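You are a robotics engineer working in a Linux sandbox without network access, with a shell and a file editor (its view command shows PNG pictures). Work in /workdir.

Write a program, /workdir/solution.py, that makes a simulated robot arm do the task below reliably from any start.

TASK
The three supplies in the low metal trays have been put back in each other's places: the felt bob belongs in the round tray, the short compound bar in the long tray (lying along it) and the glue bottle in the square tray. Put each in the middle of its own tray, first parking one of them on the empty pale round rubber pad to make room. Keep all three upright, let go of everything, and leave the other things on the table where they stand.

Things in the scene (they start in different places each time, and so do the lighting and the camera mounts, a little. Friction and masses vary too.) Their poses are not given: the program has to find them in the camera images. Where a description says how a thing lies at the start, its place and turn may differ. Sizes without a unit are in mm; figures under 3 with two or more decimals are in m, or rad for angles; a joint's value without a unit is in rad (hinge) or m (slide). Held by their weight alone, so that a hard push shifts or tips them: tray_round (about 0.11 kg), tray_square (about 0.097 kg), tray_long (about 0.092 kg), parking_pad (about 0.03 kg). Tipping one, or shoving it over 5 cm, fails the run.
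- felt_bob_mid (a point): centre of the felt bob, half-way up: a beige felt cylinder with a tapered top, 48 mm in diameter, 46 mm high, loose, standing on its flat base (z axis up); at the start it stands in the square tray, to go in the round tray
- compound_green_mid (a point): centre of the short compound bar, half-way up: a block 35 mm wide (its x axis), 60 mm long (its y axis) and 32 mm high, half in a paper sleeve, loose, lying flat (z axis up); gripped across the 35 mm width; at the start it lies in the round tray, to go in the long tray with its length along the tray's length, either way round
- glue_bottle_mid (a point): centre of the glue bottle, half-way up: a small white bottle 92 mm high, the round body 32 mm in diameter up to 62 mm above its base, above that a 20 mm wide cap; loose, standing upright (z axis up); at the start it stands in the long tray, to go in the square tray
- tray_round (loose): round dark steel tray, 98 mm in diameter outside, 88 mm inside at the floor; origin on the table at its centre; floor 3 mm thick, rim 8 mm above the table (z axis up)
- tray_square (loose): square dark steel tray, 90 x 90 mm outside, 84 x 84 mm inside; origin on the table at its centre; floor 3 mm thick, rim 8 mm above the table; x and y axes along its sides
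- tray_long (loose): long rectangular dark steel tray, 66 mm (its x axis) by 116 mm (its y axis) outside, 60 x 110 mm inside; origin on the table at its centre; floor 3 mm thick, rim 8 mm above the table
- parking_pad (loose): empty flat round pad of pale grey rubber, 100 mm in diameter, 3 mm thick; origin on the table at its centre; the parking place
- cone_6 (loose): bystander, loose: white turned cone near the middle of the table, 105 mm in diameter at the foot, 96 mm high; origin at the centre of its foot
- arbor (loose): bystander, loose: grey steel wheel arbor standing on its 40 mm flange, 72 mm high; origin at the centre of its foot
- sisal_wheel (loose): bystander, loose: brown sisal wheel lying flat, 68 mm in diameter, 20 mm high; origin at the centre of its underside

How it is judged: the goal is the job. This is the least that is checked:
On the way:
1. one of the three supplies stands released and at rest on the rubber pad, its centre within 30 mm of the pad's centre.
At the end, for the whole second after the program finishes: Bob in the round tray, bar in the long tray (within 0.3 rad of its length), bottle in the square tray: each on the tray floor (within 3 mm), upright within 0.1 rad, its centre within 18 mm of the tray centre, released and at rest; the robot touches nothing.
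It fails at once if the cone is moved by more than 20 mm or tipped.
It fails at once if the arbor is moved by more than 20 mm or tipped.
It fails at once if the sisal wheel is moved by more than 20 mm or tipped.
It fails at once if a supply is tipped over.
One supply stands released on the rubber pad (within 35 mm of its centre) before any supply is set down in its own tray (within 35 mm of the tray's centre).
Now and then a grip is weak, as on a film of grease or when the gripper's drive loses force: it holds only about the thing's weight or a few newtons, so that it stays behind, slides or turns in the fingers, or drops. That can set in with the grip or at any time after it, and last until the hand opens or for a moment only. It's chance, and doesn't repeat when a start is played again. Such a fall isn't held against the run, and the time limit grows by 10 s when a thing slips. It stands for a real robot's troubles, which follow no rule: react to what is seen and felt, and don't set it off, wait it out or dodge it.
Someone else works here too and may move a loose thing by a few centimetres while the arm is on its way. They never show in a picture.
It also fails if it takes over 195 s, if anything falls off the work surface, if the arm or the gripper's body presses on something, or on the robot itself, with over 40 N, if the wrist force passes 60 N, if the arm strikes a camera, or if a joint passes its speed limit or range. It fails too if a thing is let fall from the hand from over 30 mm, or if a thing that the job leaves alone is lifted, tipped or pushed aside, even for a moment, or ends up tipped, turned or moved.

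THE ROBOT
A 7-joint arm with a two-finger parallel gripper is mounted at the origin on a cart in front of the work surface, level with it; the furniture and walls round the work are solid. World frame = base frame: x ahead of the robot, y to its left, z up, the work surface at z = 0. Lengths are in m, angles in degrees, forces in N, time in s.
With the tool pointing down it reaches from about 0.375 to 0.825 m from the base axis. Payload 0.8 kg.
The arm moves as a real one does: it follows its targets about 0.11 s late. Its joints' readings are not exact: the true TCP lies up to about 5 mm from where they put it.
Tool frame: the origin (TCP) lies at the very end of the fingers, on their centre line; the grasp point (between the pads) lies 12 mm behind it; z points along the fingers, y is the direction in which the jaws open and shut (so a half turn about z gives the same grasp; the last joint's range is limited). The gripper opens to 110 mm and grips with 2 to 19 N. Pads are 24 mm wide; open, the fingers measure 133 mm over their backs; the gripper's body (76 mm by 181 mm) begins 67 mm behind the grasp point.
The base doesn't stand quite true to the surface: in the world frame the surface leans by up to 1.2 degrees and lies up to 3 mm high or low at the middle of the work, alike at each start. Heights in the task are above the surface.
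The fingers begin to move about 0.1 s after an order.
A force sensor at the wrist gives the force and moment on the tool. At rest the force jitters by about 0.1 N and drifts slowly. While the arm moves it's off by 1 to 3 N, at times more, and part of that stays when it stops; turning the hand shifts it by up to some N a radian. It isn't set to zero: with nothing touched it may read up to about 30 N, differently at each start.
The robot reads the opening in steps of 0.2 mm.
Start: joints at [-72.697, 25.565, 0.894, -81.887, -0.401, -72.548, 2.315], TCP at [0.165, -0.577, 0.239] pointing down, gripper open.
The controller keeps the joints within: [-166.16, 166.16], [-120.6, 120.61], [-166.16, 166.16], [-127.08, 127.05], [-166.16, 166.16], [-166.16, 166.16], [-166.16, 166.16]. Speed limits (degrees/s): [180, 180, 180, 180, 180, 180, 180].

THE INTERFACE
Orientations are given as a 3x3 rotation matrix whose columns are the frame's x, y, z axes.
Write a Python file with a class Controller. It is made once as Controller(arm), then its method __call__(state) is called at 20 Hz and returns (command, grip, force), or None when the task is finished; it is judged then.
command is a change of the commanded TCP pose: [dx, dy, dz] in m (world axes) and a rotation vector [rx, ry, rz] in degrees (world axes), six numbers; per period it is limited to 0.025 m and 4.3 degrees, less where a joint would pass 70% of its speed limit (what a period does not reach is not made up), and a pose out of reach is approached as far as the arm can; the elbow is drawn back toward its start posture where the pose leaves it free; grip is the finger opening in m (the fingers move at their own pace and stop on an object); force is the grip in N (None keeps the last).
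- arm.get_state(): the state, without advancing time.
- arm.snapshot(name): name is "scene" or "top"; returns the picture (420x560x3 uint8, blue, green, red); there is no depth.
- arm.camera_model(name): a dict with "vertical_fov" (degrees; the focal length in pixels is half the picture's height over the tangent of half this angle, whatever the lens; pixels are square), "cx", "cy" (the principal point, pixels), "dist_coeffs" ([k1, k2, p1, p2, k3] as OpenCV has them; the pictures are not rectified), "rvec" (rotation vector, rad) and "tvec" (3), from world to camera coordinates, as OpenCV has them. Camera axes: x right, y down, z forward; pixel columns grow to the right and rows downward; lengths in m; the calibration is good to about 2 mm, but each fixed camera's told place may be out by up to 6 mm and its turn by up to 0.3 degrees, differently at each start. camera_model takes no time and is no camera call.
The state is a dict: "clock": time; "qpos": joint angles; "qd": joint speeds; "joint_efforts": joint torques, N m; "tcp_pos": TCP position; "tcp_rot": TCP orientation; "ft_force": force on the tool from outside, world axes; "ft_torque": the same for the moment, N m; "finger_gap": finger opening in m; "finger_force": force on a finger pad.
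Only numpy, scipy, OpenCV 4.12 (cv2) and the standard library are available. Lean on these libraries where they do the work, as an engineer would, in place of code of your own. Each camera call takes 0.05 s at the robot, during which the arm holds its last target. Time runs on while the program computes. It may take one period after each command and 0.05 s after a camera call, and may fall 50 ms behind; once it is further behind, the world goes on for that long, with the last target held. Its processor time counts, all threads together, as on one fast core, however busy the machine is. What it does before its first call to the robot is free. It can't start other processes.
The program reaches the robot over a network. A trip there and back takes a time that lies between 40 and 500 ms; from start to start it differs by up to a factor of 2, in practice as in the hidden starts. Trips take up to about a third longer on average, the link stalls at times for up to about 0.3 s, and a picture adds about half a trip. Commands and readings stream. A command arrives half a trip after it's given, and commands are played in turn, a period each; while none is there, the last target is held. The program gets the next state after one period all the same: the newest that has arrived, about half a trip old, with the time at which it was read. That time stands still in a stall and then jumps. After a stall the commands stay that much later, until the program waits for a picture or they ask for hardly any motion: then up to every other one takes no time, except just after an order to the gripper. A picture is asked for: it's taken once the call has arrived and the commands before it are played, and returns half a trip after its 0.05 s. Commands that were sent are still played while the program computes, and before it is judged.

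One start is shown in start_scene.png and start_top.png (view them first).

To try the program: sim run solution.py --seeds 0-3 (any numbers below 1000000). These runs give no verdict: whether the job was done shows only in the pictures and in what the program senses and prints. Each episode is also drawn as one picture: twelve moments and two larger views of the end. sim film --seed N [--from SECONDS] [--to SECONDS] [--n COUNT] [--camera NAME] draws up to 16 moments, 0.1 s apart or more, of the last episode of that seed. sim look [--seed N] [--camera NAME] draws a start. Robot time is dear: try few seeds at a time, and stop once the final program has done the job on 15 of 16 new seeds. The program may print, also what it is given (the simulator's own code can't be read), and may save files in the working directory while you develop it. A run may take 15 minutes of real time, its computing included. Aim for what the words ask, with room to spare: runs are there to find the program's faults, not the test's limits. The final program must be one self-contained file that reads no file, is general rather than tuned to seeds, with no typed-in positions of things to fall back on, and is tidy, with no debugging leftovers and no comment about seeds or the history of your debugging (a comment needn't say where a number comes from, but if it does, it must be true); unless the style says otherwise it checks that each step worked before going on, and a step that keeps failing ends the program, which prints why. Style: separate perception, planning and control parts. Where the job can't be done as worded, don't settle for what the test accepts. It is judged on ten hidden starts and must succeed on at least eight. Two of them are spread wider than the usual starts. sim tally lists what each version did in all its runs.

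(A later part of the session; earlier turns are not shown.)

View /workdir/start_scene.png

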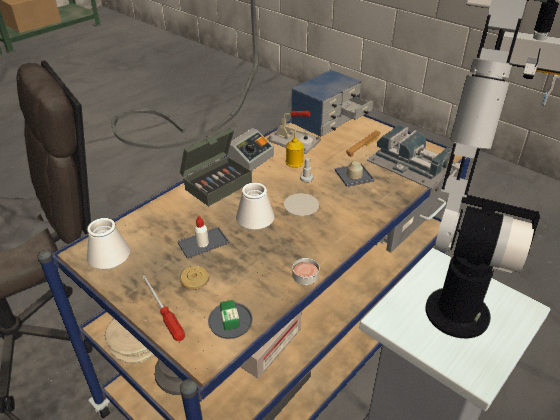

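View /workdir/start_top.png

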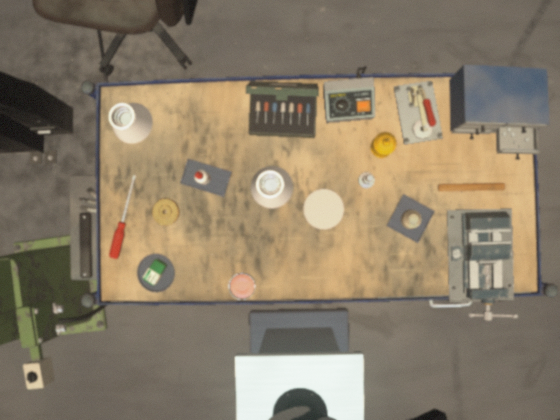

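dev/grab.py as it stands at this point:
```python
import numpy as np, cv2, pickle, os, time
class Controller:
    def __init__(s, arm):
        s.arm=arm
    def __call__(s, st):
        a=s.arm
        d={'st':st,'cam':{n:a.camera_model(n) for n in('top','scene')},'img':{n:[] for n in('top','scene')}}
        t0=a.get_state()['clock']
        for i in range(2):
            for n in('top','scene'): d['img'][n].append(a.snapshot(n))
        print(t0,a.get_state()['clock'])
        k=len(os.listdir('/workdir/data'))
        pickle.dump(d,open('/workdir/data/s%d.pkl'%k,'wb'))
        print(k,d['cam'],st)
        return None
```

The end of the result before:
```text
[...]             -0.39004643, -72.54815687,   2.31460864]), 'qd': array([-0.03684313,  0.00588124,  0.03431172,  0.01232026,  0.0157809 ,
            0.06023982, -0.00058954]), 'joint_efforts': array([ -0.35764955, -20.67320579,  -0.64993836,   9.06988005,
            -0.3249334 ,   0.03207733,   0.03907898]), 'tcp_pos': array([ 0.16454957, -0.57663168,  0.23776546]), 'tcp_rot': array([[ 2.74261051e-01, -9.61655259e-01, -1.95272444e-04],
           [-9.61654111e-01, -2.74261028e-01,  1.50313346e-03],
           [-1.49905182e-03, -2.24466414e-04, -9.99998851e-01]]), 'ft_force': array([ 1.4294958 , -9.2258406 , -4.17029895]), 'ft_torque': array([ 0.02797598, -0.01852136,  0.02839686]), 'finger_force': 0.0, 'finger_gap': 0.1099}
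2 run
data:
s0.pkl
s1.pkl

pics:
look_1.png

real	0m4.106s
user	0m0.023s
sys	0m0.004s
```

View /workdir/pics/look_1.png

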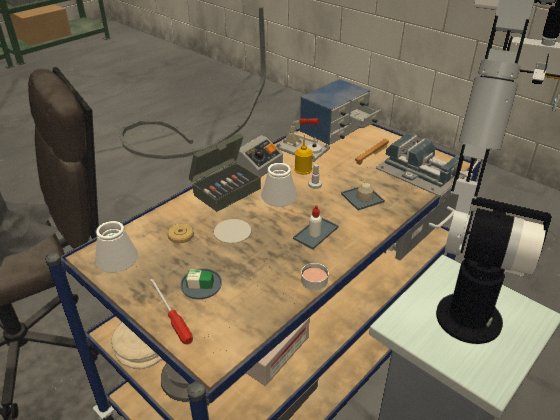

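```bash
cd /workdir; rm data/*; sed -i "s/k=len(os.listdir('\/workdir\/data'))/k=int(abs(d['cam']['top']['tvec'][0])*1e7)/; s/print(k,d\['cam'\],st)/print(k)/" dev/grab.py; sim run dev/grab.py --seeds 0-15 | tee dev/grab.log | grep -v peaks | paste - - - - ; ls data
```

```text
seed 0: ran (3.79 s)	  printed:	    0.0 2.3083	    255966
seed 1: ran (2.93 s)	  printed:	    0.0 1.5167	    191377
seed 2: ran (3.08 s)	  printed:	    0.0 1.6333	    302324
seed 3: ran (2.93 s)	  printed:	    0.0 1.5083	    202871
seed 4: ran (3.68 s)	  printed:	    0.0 2.1833	    250836
seed 5: ran (3.67 s)	  printed:	    0.0 2.1917	    223958
seed 6: ran (3.52 s)	  printed:	    0.0 2.0583	    76507
seed 7: ran (3.35 s)	  printed:	    0.0 1.8917	    37464
seed 8: ran (3.61 s)	  printed:	    0.0 2.1167	    162004
seed 9: ran (3.53 s)	  printed:	    0.0 2.0583	    243753
seed 10: ran (3.73 s)	  printed:	    0.0 2.2417	    88422
seed 11: ran (3.25 s)	  printed:	    0.0 1.8167	    108836
seed 12: ran (2.88 s)	  printed:	    0.0 1.4667	    44093
seed 13: ran (3.09 s)	  printed:	    0.0 1.6583	    329013
seed 14: ran (3.41 s)	  printed:	    0.0 1.95	    312714
seed 15: ran (2.95 s)	  printed:	    0.0 1.525	    244010
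16 run			
s108836.pkl
s162004.pkl
s191377.pkl
s202871.pkl
s223958.pkl
s243753.pkl
s244010.pkl
s250836.pkl
s255966.pkl
s302324.pkl
s312714.pkl
s329013.pkl
s37464.pkl
s44093.pkl
s76507.pkl
s88422.pkl
```

```bash
cd /workdir; i=0; for k in 255966 191377 302324 202871 250836 223958 76507 37464 162004 243753 88422 108836 44093 329013 312714 244010; do mv data/s$k.pkl data/d$i.pkl; i=$((i+1)); done
cat > dev/mont.py <<'E'
import pickle,cv2,numpy as np
D=[pickle.load(open(f'data/d{i}.pkl','rb')) for i in range(16)]
for b in range(2):
  ims=[cv2.resize(d['img']['top'][0][50:330,80:560],None,fx=1.5,fy=1.5,interpolation=cv2.INTER_CUBIC) for d in D[b*8:b*8+8]]
  cv2.imwrite(f'pics/mt{b}.png',np.vstack([np.hstack(ims[i:i+2]) for i in range(0,8,2)]))
  ims=[cv2.resize(d['img']['scene'][0][90:390,30:480],None,fx=1.6,fy=1.6,interpolation=cv2.INTER_CUBIC) for d in D[b*8:b*8+8]]
  cv2.imwrite(f'pics/ms{b}.png',np.vstack([np.hstack(ims[i:i+2]) for i in range(0,8,2)]))
for d in D:
  o=[]
  for n in('top','scene'):
    c=d['cam'][n];R=cv2.Rodrigues(c['rvec'])[0];o.append((-R.T@c['tvec']).round(3))
    o.append((d['img'][n][0].astype(float)-d['img'][n][1]).std().round(2))
  print(o,c['vertical_fov'])
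E
python3 dev/mont.py
```

View /workdir/pics/mt0.png

View /workdir/pics/mt1.png

View /workdir/pics/ms0.png

View /workdir/pics/ms1.png

```text
[array([0.442, 0.006, 1.373]), np.float64(2.42), array([-0.249,  0.82 ,  0.896]), np.float64(2.55)] 43.334074430576514
[array([ 0.442, -0.004,  1.369]), np.float64(2.48), array([-0.233,  0.838,  0.899]), np.float64(3.04)] 43.334074430576514
[array([ 0.428, -0.012,  1.397]), np.float64(2.47), array([-0.254,  0.819,  0.904]), np.float64(2.98)] 43.334074430576514
[array([ 0.444, -0.013,  1.392]), np.float64(2.45), array([-0.244,  0.831,  0.909]), np.float64(3.11)] 43.334074430576514
[array([ 0.444, -0.005,  1.365]), np.float64(2.49), array([-0.239,  0.842,  0.92 ]), np.float64(2.7)] 43.334074430576514
[array([ 0.417, -0.006,  1.396]), np.float64(2.53), array([-0.244,  0.848,  0.899]), np.float64(2.96)] 43.334074430576514
[array([ 0.425, -0.024,  1.393]), np.float64(2.51), array([-0.232,  0.848,  0.923]), np.float64(2.98)] 43.334074430576514
[array([0.443, 0.006, 1.364]), np.float64(2.48), array([-0.262,  0.826,  0.894]), np.float64(2.76)] 43.334074430576514
[array([4.180e-01, 1.000e-03, 1.387e+00]), np.float64(2.49), array([-0.265,  0.837,  0.917]), np.float64(2.66)] 43.334074430576514
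[array([ 0.414, -0.011,  1.394]), np.float64(2.53), array([-0.252,  0.852,  0.896]), np.float64(2.82)] 43.334074430576514
[array([ 0.431, -0.01 ,  1.399]), np.float64(2.4), array([-0.262,  0.841,  0.895]), np.float64(2.62)] 43.334074430576514
[array([ 0.42 , -0.008,  1.366]), np.float64(2.51), array([-0.262,  0.843,  0.917]), np.float64(2.99)] 43.334074430576514
[array([ 0.424, -0.015,  1.397]), np.float64(2.51), array([-0.234,  0.835,  0.911]), np.float64(3.15)] 43.334074430576514
[array([ 0.444, -0.021,  1.375]), np.float64(2.39), array([-0.244,  0.836,  0.898]), np.float64(3.09)] 43.334074430576514
[array([ 0.419, -0.01 ,  1.366]), np.float64(2.44), array([-0.244,  0.835,  0.895]), np.float64(2.66)] 43.334074430576514
[array([ 0.423, -0.023,  1.365]), np.float64(2.38), array([-0.268,  0.834,  0.892]), np.float64(3.14)] 43.334074430576514
```

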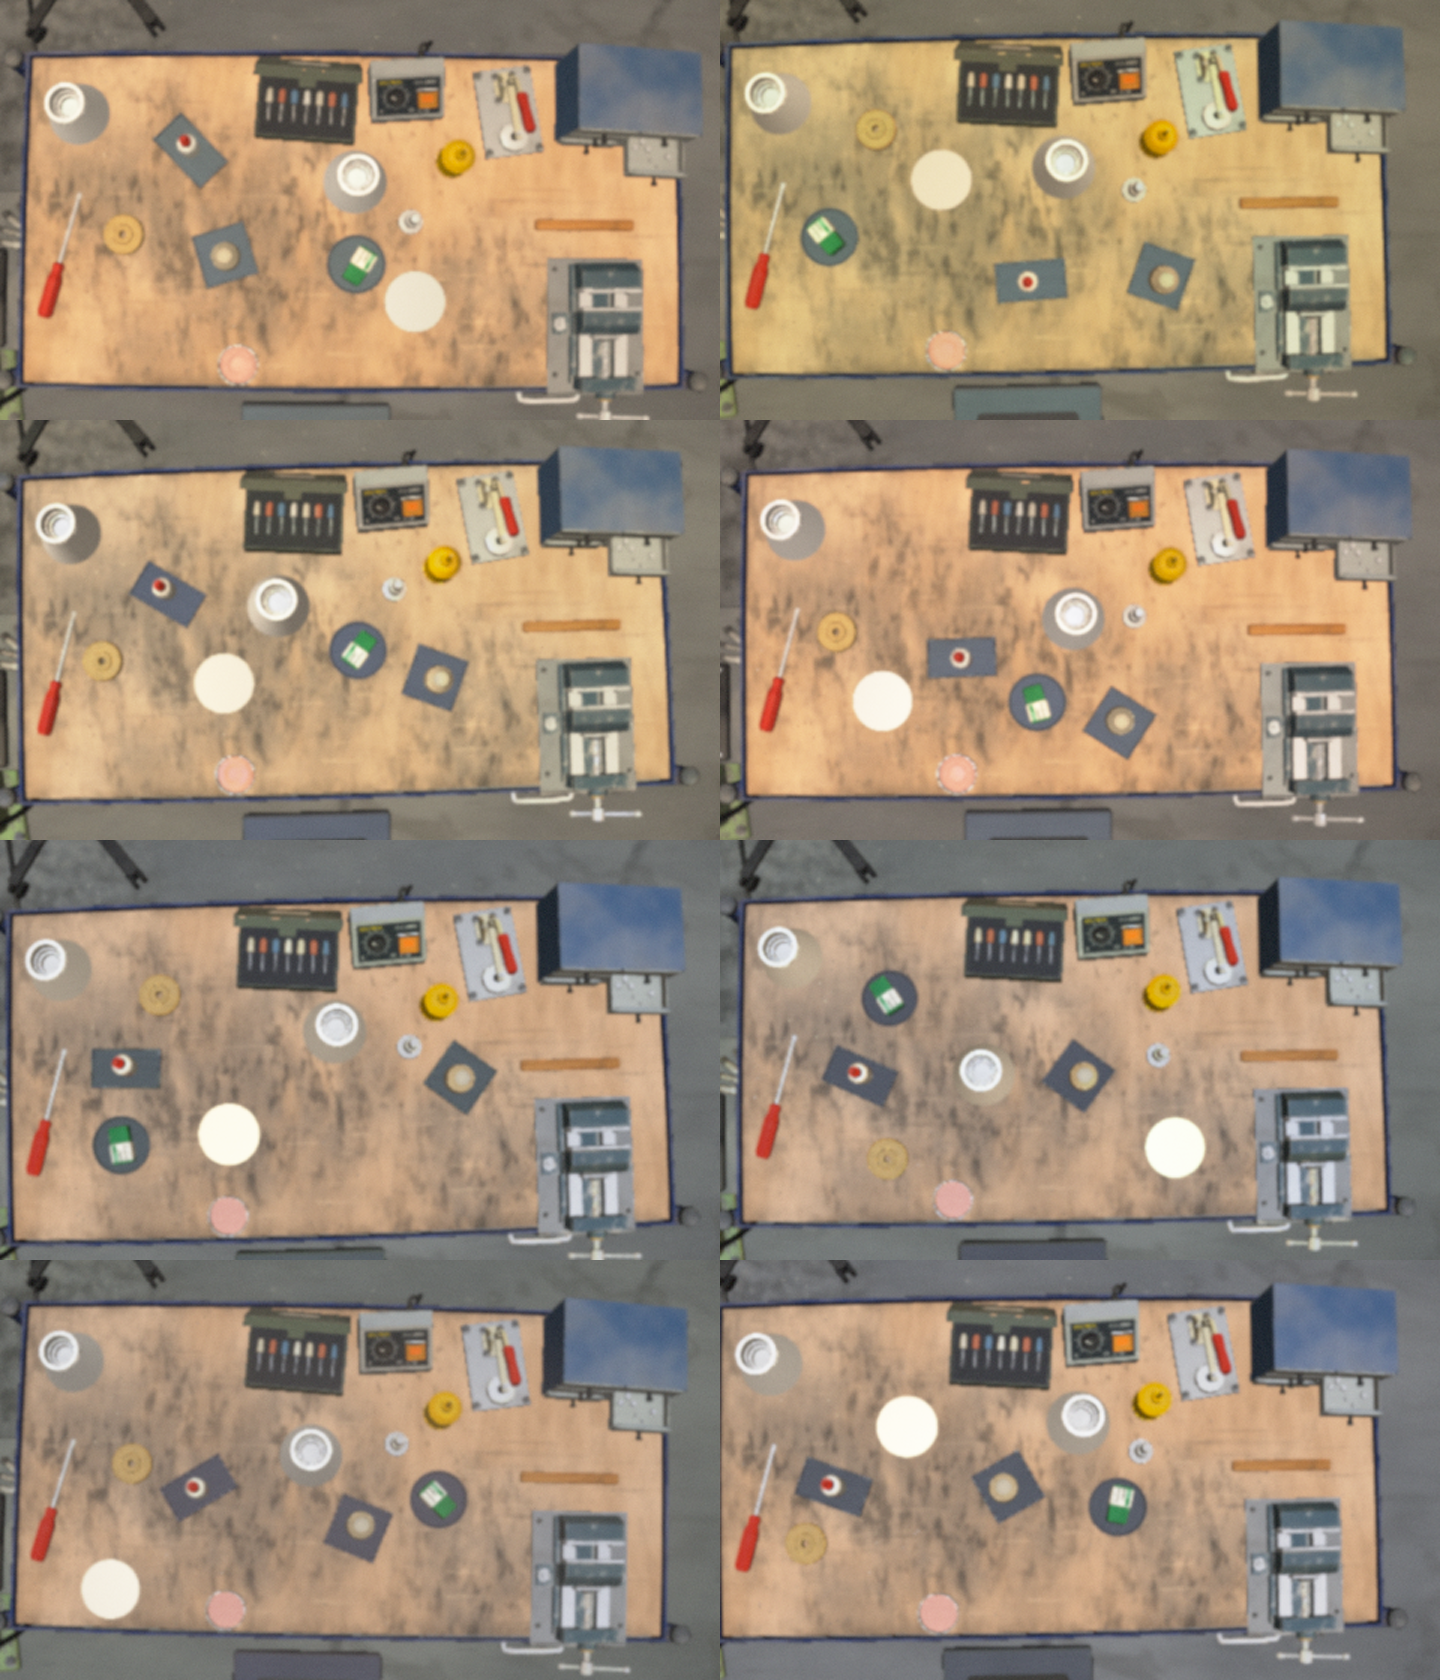

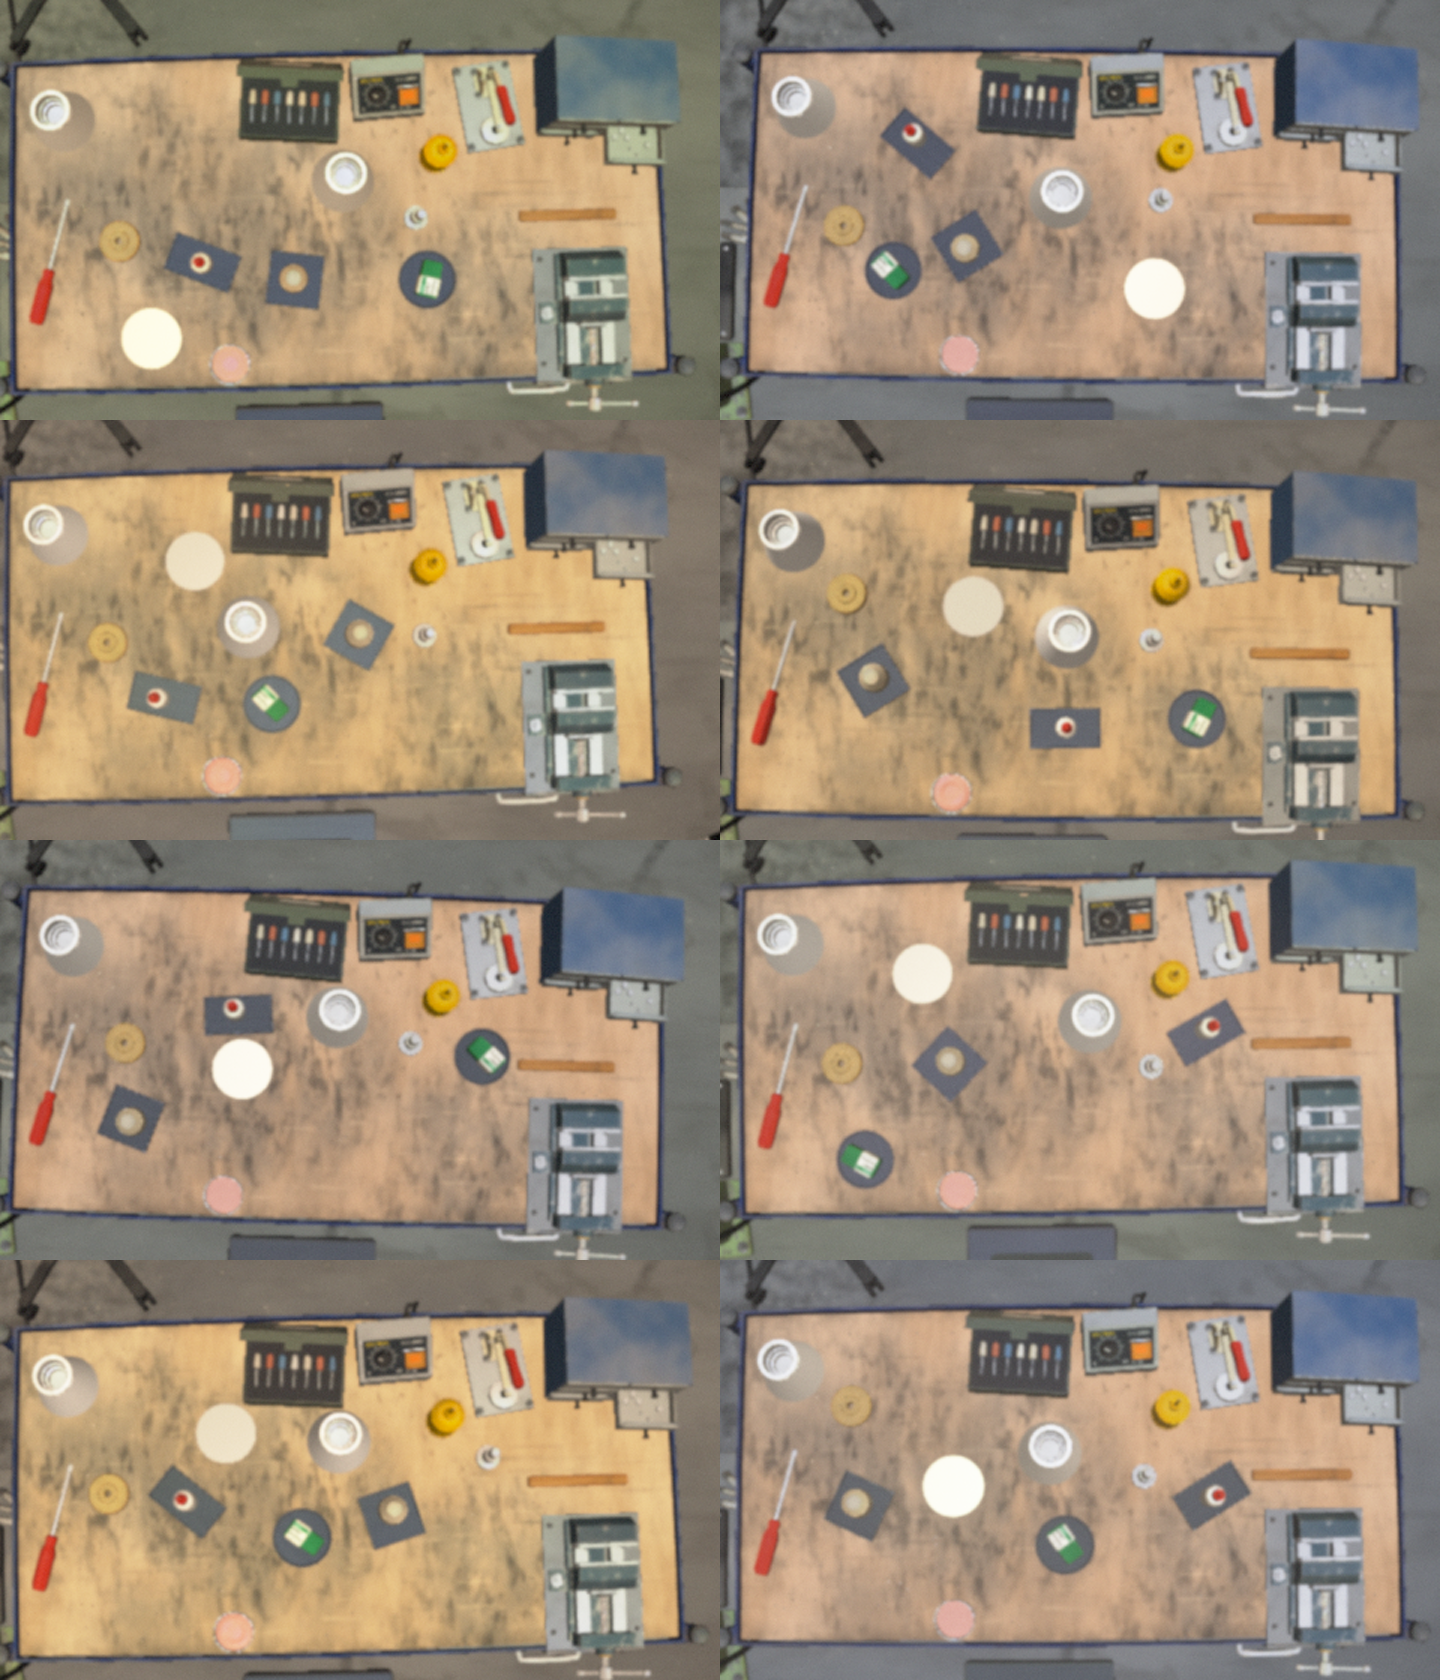

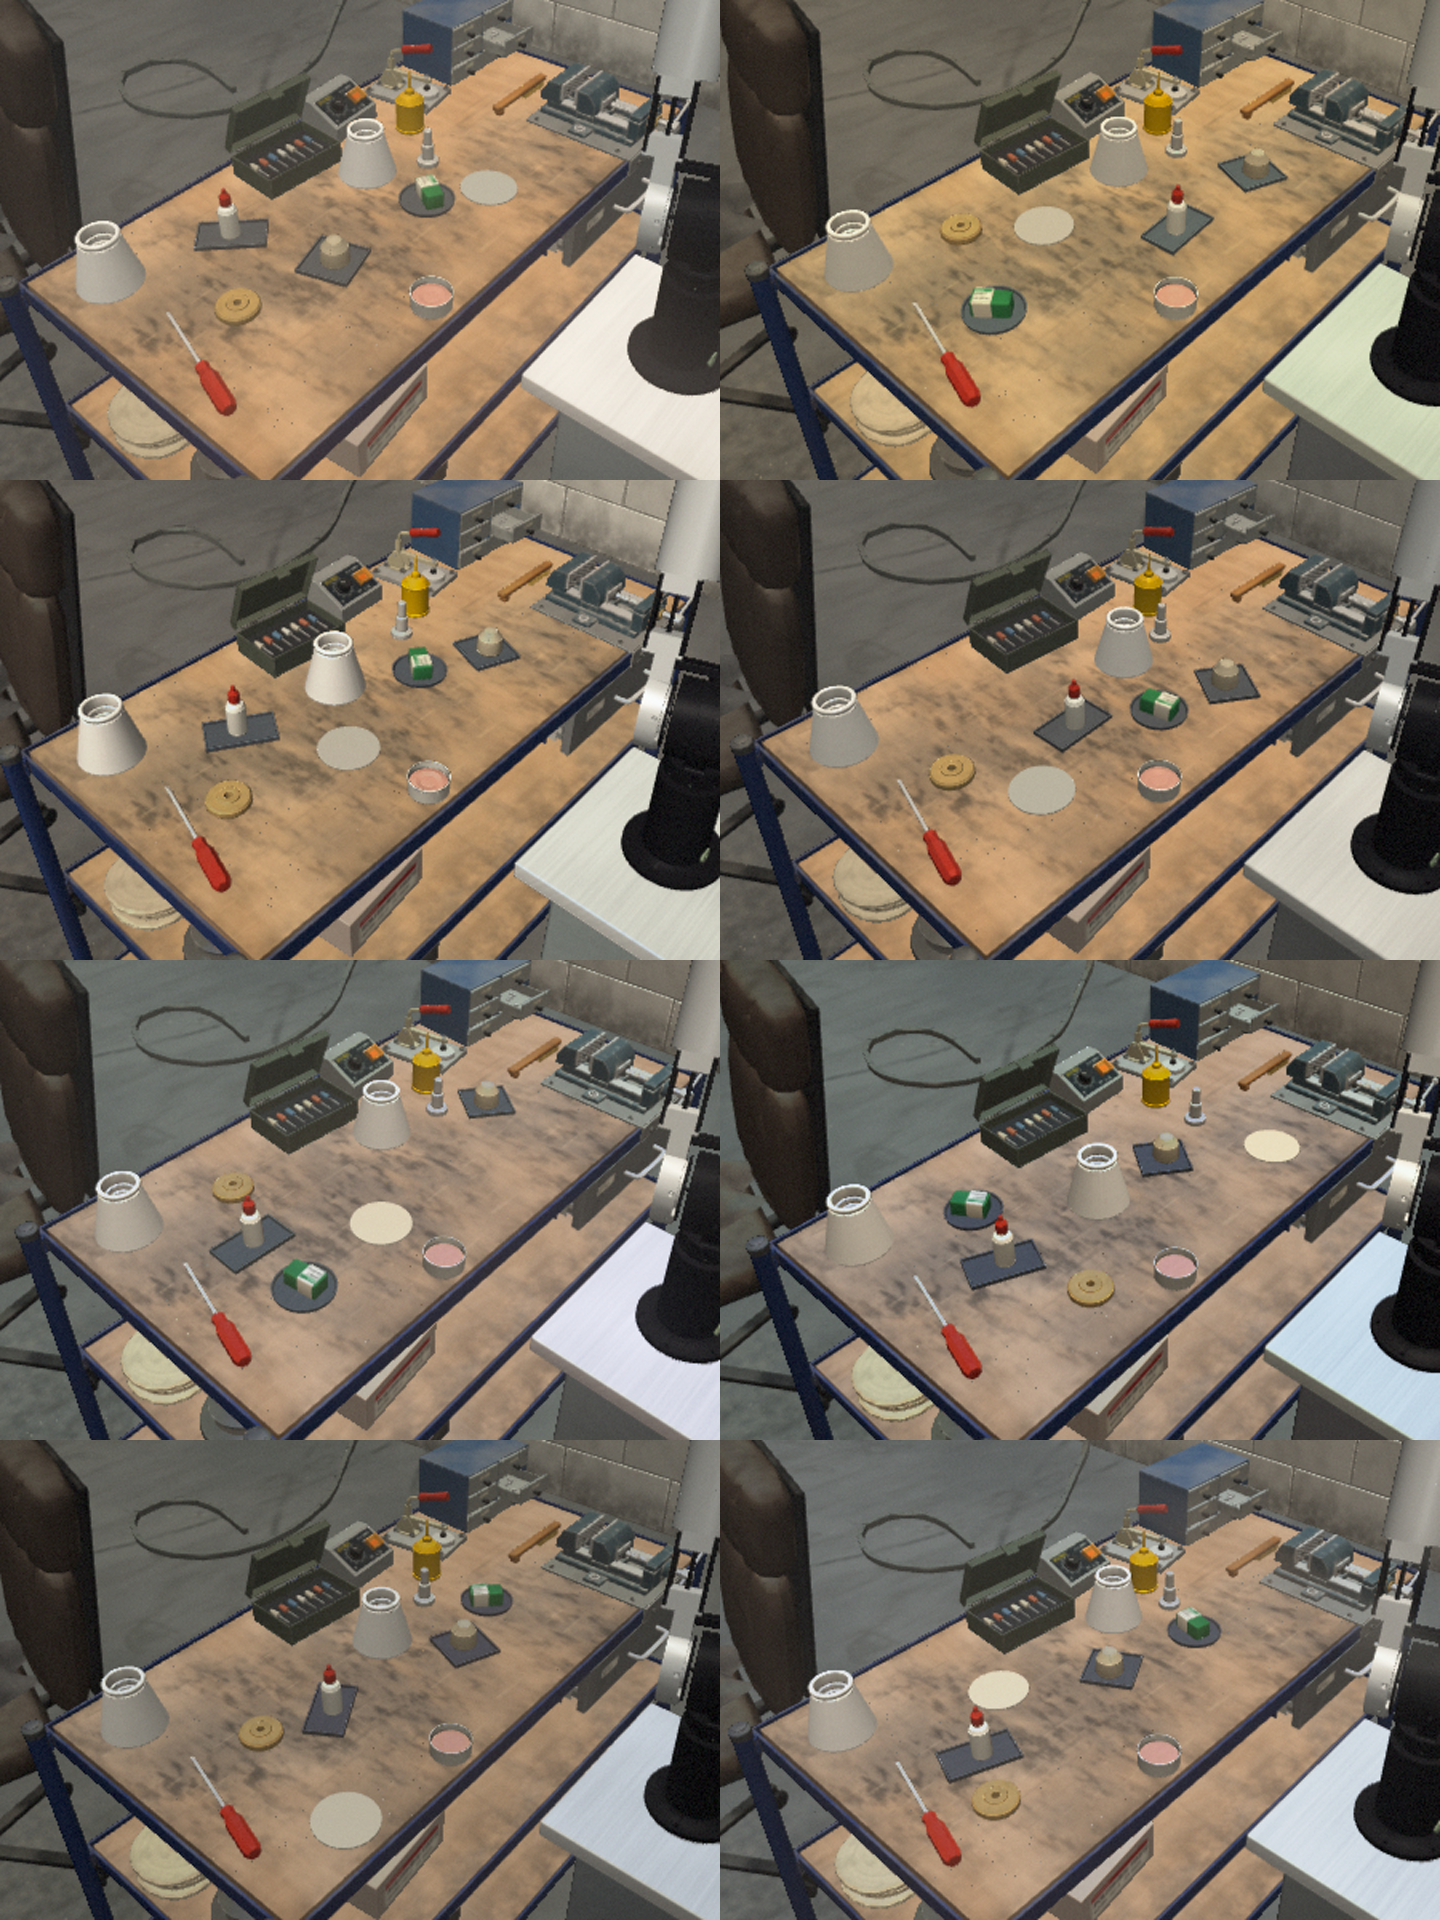

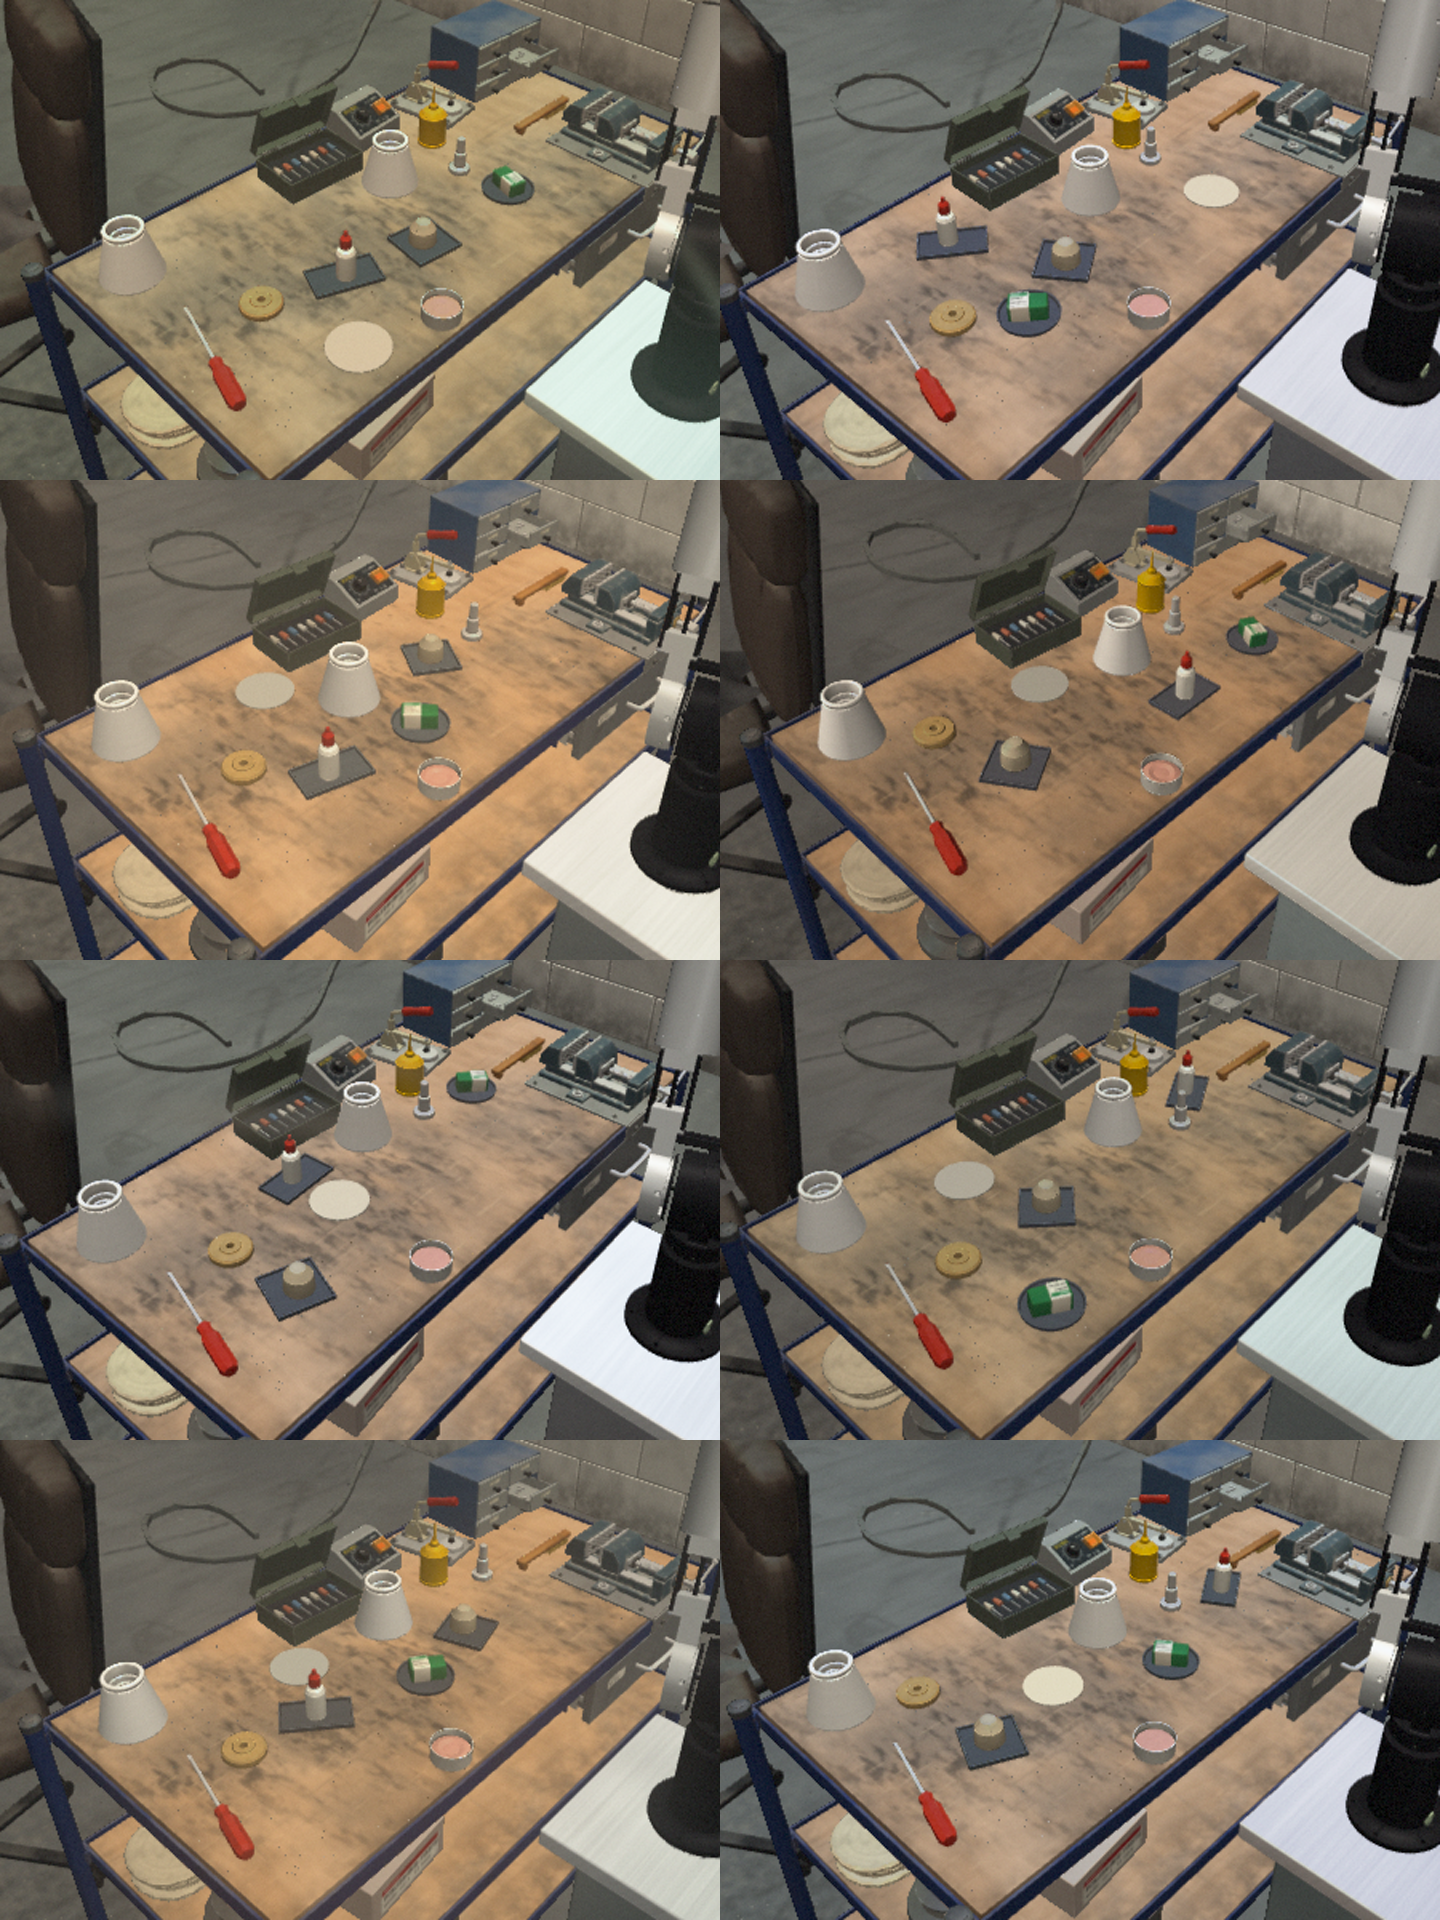

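```bash
cd /workdir; cat > dev/zoom.py <<'E'
import pickle,cv2,numpy as np
d=pickle.load(open('data/d13.pkl','rb'));e=pickle.load(open('data/d11.pkl','rb'))
def z(d,n,y,x,h,w,f): return cv2.resize(np.mean(d['img'][n],0).astype(np.uint8)[y:y+h,x:x+w],None,fx=f,fy=f,interpolation=cv2.INTER_CUBIC)
a=np.vstack([z(d,'top',70,140,220,300,5),z(e,'scene',110,150,190,250,6)])
cv2.imwrite('pics/z.png',a)
E
python3 dev/zoom.py
cat > dev/probe.py <<'E'
import numpy as np, cv2, pickle
from scipy.spatial.transform import Rotation as Ro
def rot(yaw):
    c,s=np.cos(yaw),np.sin(yaw); return np.array([[c,s,0],[s,-c,0],[0,0,-1.]])
class Controller:
    def __init__(s, arm):
        s.arm=arm; s.g=s.run(); s.log=[]; s.pics=[]; s.grip=0.11; s.tag=''
    def __call__(s, st):
        s.st=st; s.log.append((s.tag,st,getattr(s,'p',st['tcp_pos']).copy()))
        return next(s.g,None)
    def move(s,p,yaw,v=0.3):
        p=np.array(p,float);p0=s.p.copy();y0=s.yaw
        T=max(np.linalg.norm(p-p0)/v*1.5,abs(yaw-y0)/1.1*1.5,0.2);n=int(T*20)+1
        for i in range(1,n+1):
            u=i/n;u=u*u*(3-2*u);q=p0+(p-p0)*u;y=y0+(yaw-y0)*u
            c=np.r_[q-s.p,0,0,np.degrees(y-s.yaw)];s.p=q;s.yaw=y
            yield c,s.grip,10
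    def wait(s,t):
        for i in range(int(t*20)): yield np.zeros(6),s.grip,10
    def snap(s):
        yield from s.wait(.7)
        s.pics.append((s.st,s.arm.snapshot('scene'),s.arm.snapshot('top')))
        print(s.st['clock'],s.st['tcp_pos'].round(4),s.p.round(4),s.st['qpos'].round(1),s.st['ft_force'].round(2))
    def touch(s):
        s.tag='touch'
        yield from s.wait(.6)
        f0=s.st['ft_force'].copy()
        while s.st['ft_force'][2]-f0[2]<5 and s.p[2]>-0.015:
            s.p[2]-=0.0004; yield np.array([0,0,-0.0004,0,0,0]),s.grip,10
        yield from s.wait(.6)
        print('touch',s.st['tcp_pos'].round(4),s.p.round(4),(s.st['ft_force']-f0).round(1));s.tag=''
    def run(s):
        s.p=s.st['tcp_pos'].copy();R=s.st['tcp_rot'];s.yaw=np.arctan2(R[1,0],R[0,0])
        yield from s.snap()
        yield from s.move([0.42,-0.3,0.24],-0.6)
        yield from s.move([0.42,-0.05,0.12],-0.6)
        yield from s.snap()
        s.grip=0.03
        yield from s.move([0.42,-0.05,0.016],-0.6)
        yield from s.touch()
        yield from s.move([0.42,-0.05,0.12],-0.6)
        yield from s.move([0.40,0.3,0.14],0.8)
        yield from s.snap()
        yield from s.move([0.40,0.3,0.14],-0.7)
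        s.grip=0.11
        yield from s.snap()
        s.grip=0.03
        yield from s.move([0.40,0.3,0.016],-0.7)
        yield from s.touch()
        yield from s.snap()
        yield from s.move([0.40,0.3,0.16],-0.7)
        yield from s.move([0.69,0.22,0.16],0)
        yield from s.move([0.69,0.22,0.016],0)
        yield from s.touch()
        yield from s.move([0.69,0.22,0.2],0)
        yield from s.move([0.40,-0.27,0.2],0)
        yield from s.move([0.40,-0.27,0.016],0)
        yield from s.touch()
        yield from s.snap()
        yield from s.move([0.40,-0.27,0.1],0)
        pickle.dump((s.log,s.pics,{n:s.arm.camera_model(n) for n in('top','scene')}),open('/workdir/data/probe.pkl','wb'))
E
cat > dev/ortho.py <<'E'
import pickle,cv2,numpy as np,sys
d=pickle.load(open(f'data/d{sys.argv[1]}.pkl','rb'))
out=[]
for n in('top','scene'):
    c=d['cam'][n];f=210/np.tan(np.radians(c['vertical_fov'])/2);K=np.array([[f,0,c['cx']],[0,f,c['cy']],[0,0,1]])
    X,Y=np.meshgrid(0.9-np.arange(650)*.001,0.65-np.arange(1300)*.001,indexing='ij')
    uv=cv2.projectPoints(np.stack([X,Y,0*X],-1).reshape(-1,3),c['rvec'],c['tvec'],K,c['dist_coeffs'])[0].reshape(650,1300,2).astype(np.float32)
    o=cv2.remap(d['img'][n][0],uv,None,cv2.INTER_CUBIC)
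    for x in np.arange(.3,.9,.1):
        for y in np.arange(-.6,.61,.1): cv2.circle(o,(round((.65-y)*1000),round((.9-x)*1000)),2,(255,0,0),-1)
        cv2.putText(o,'%.1f'%x,(0,round((.9-x)*1000)),0,.5,(255,255,0))
    for y in np.arange(-.6,.61,.1): cv2.putText(o,'%.1f'%y,(round((.65-y)*1000)-10,15),0,.5,(255,255,0))
    out.append(o)
cv2.imwrite('pics/o.png',np.vstack(out))
E
python3 dev/ortho.py 2
```

View /workdir/pics/z.png

View /workdir/pics/o.png

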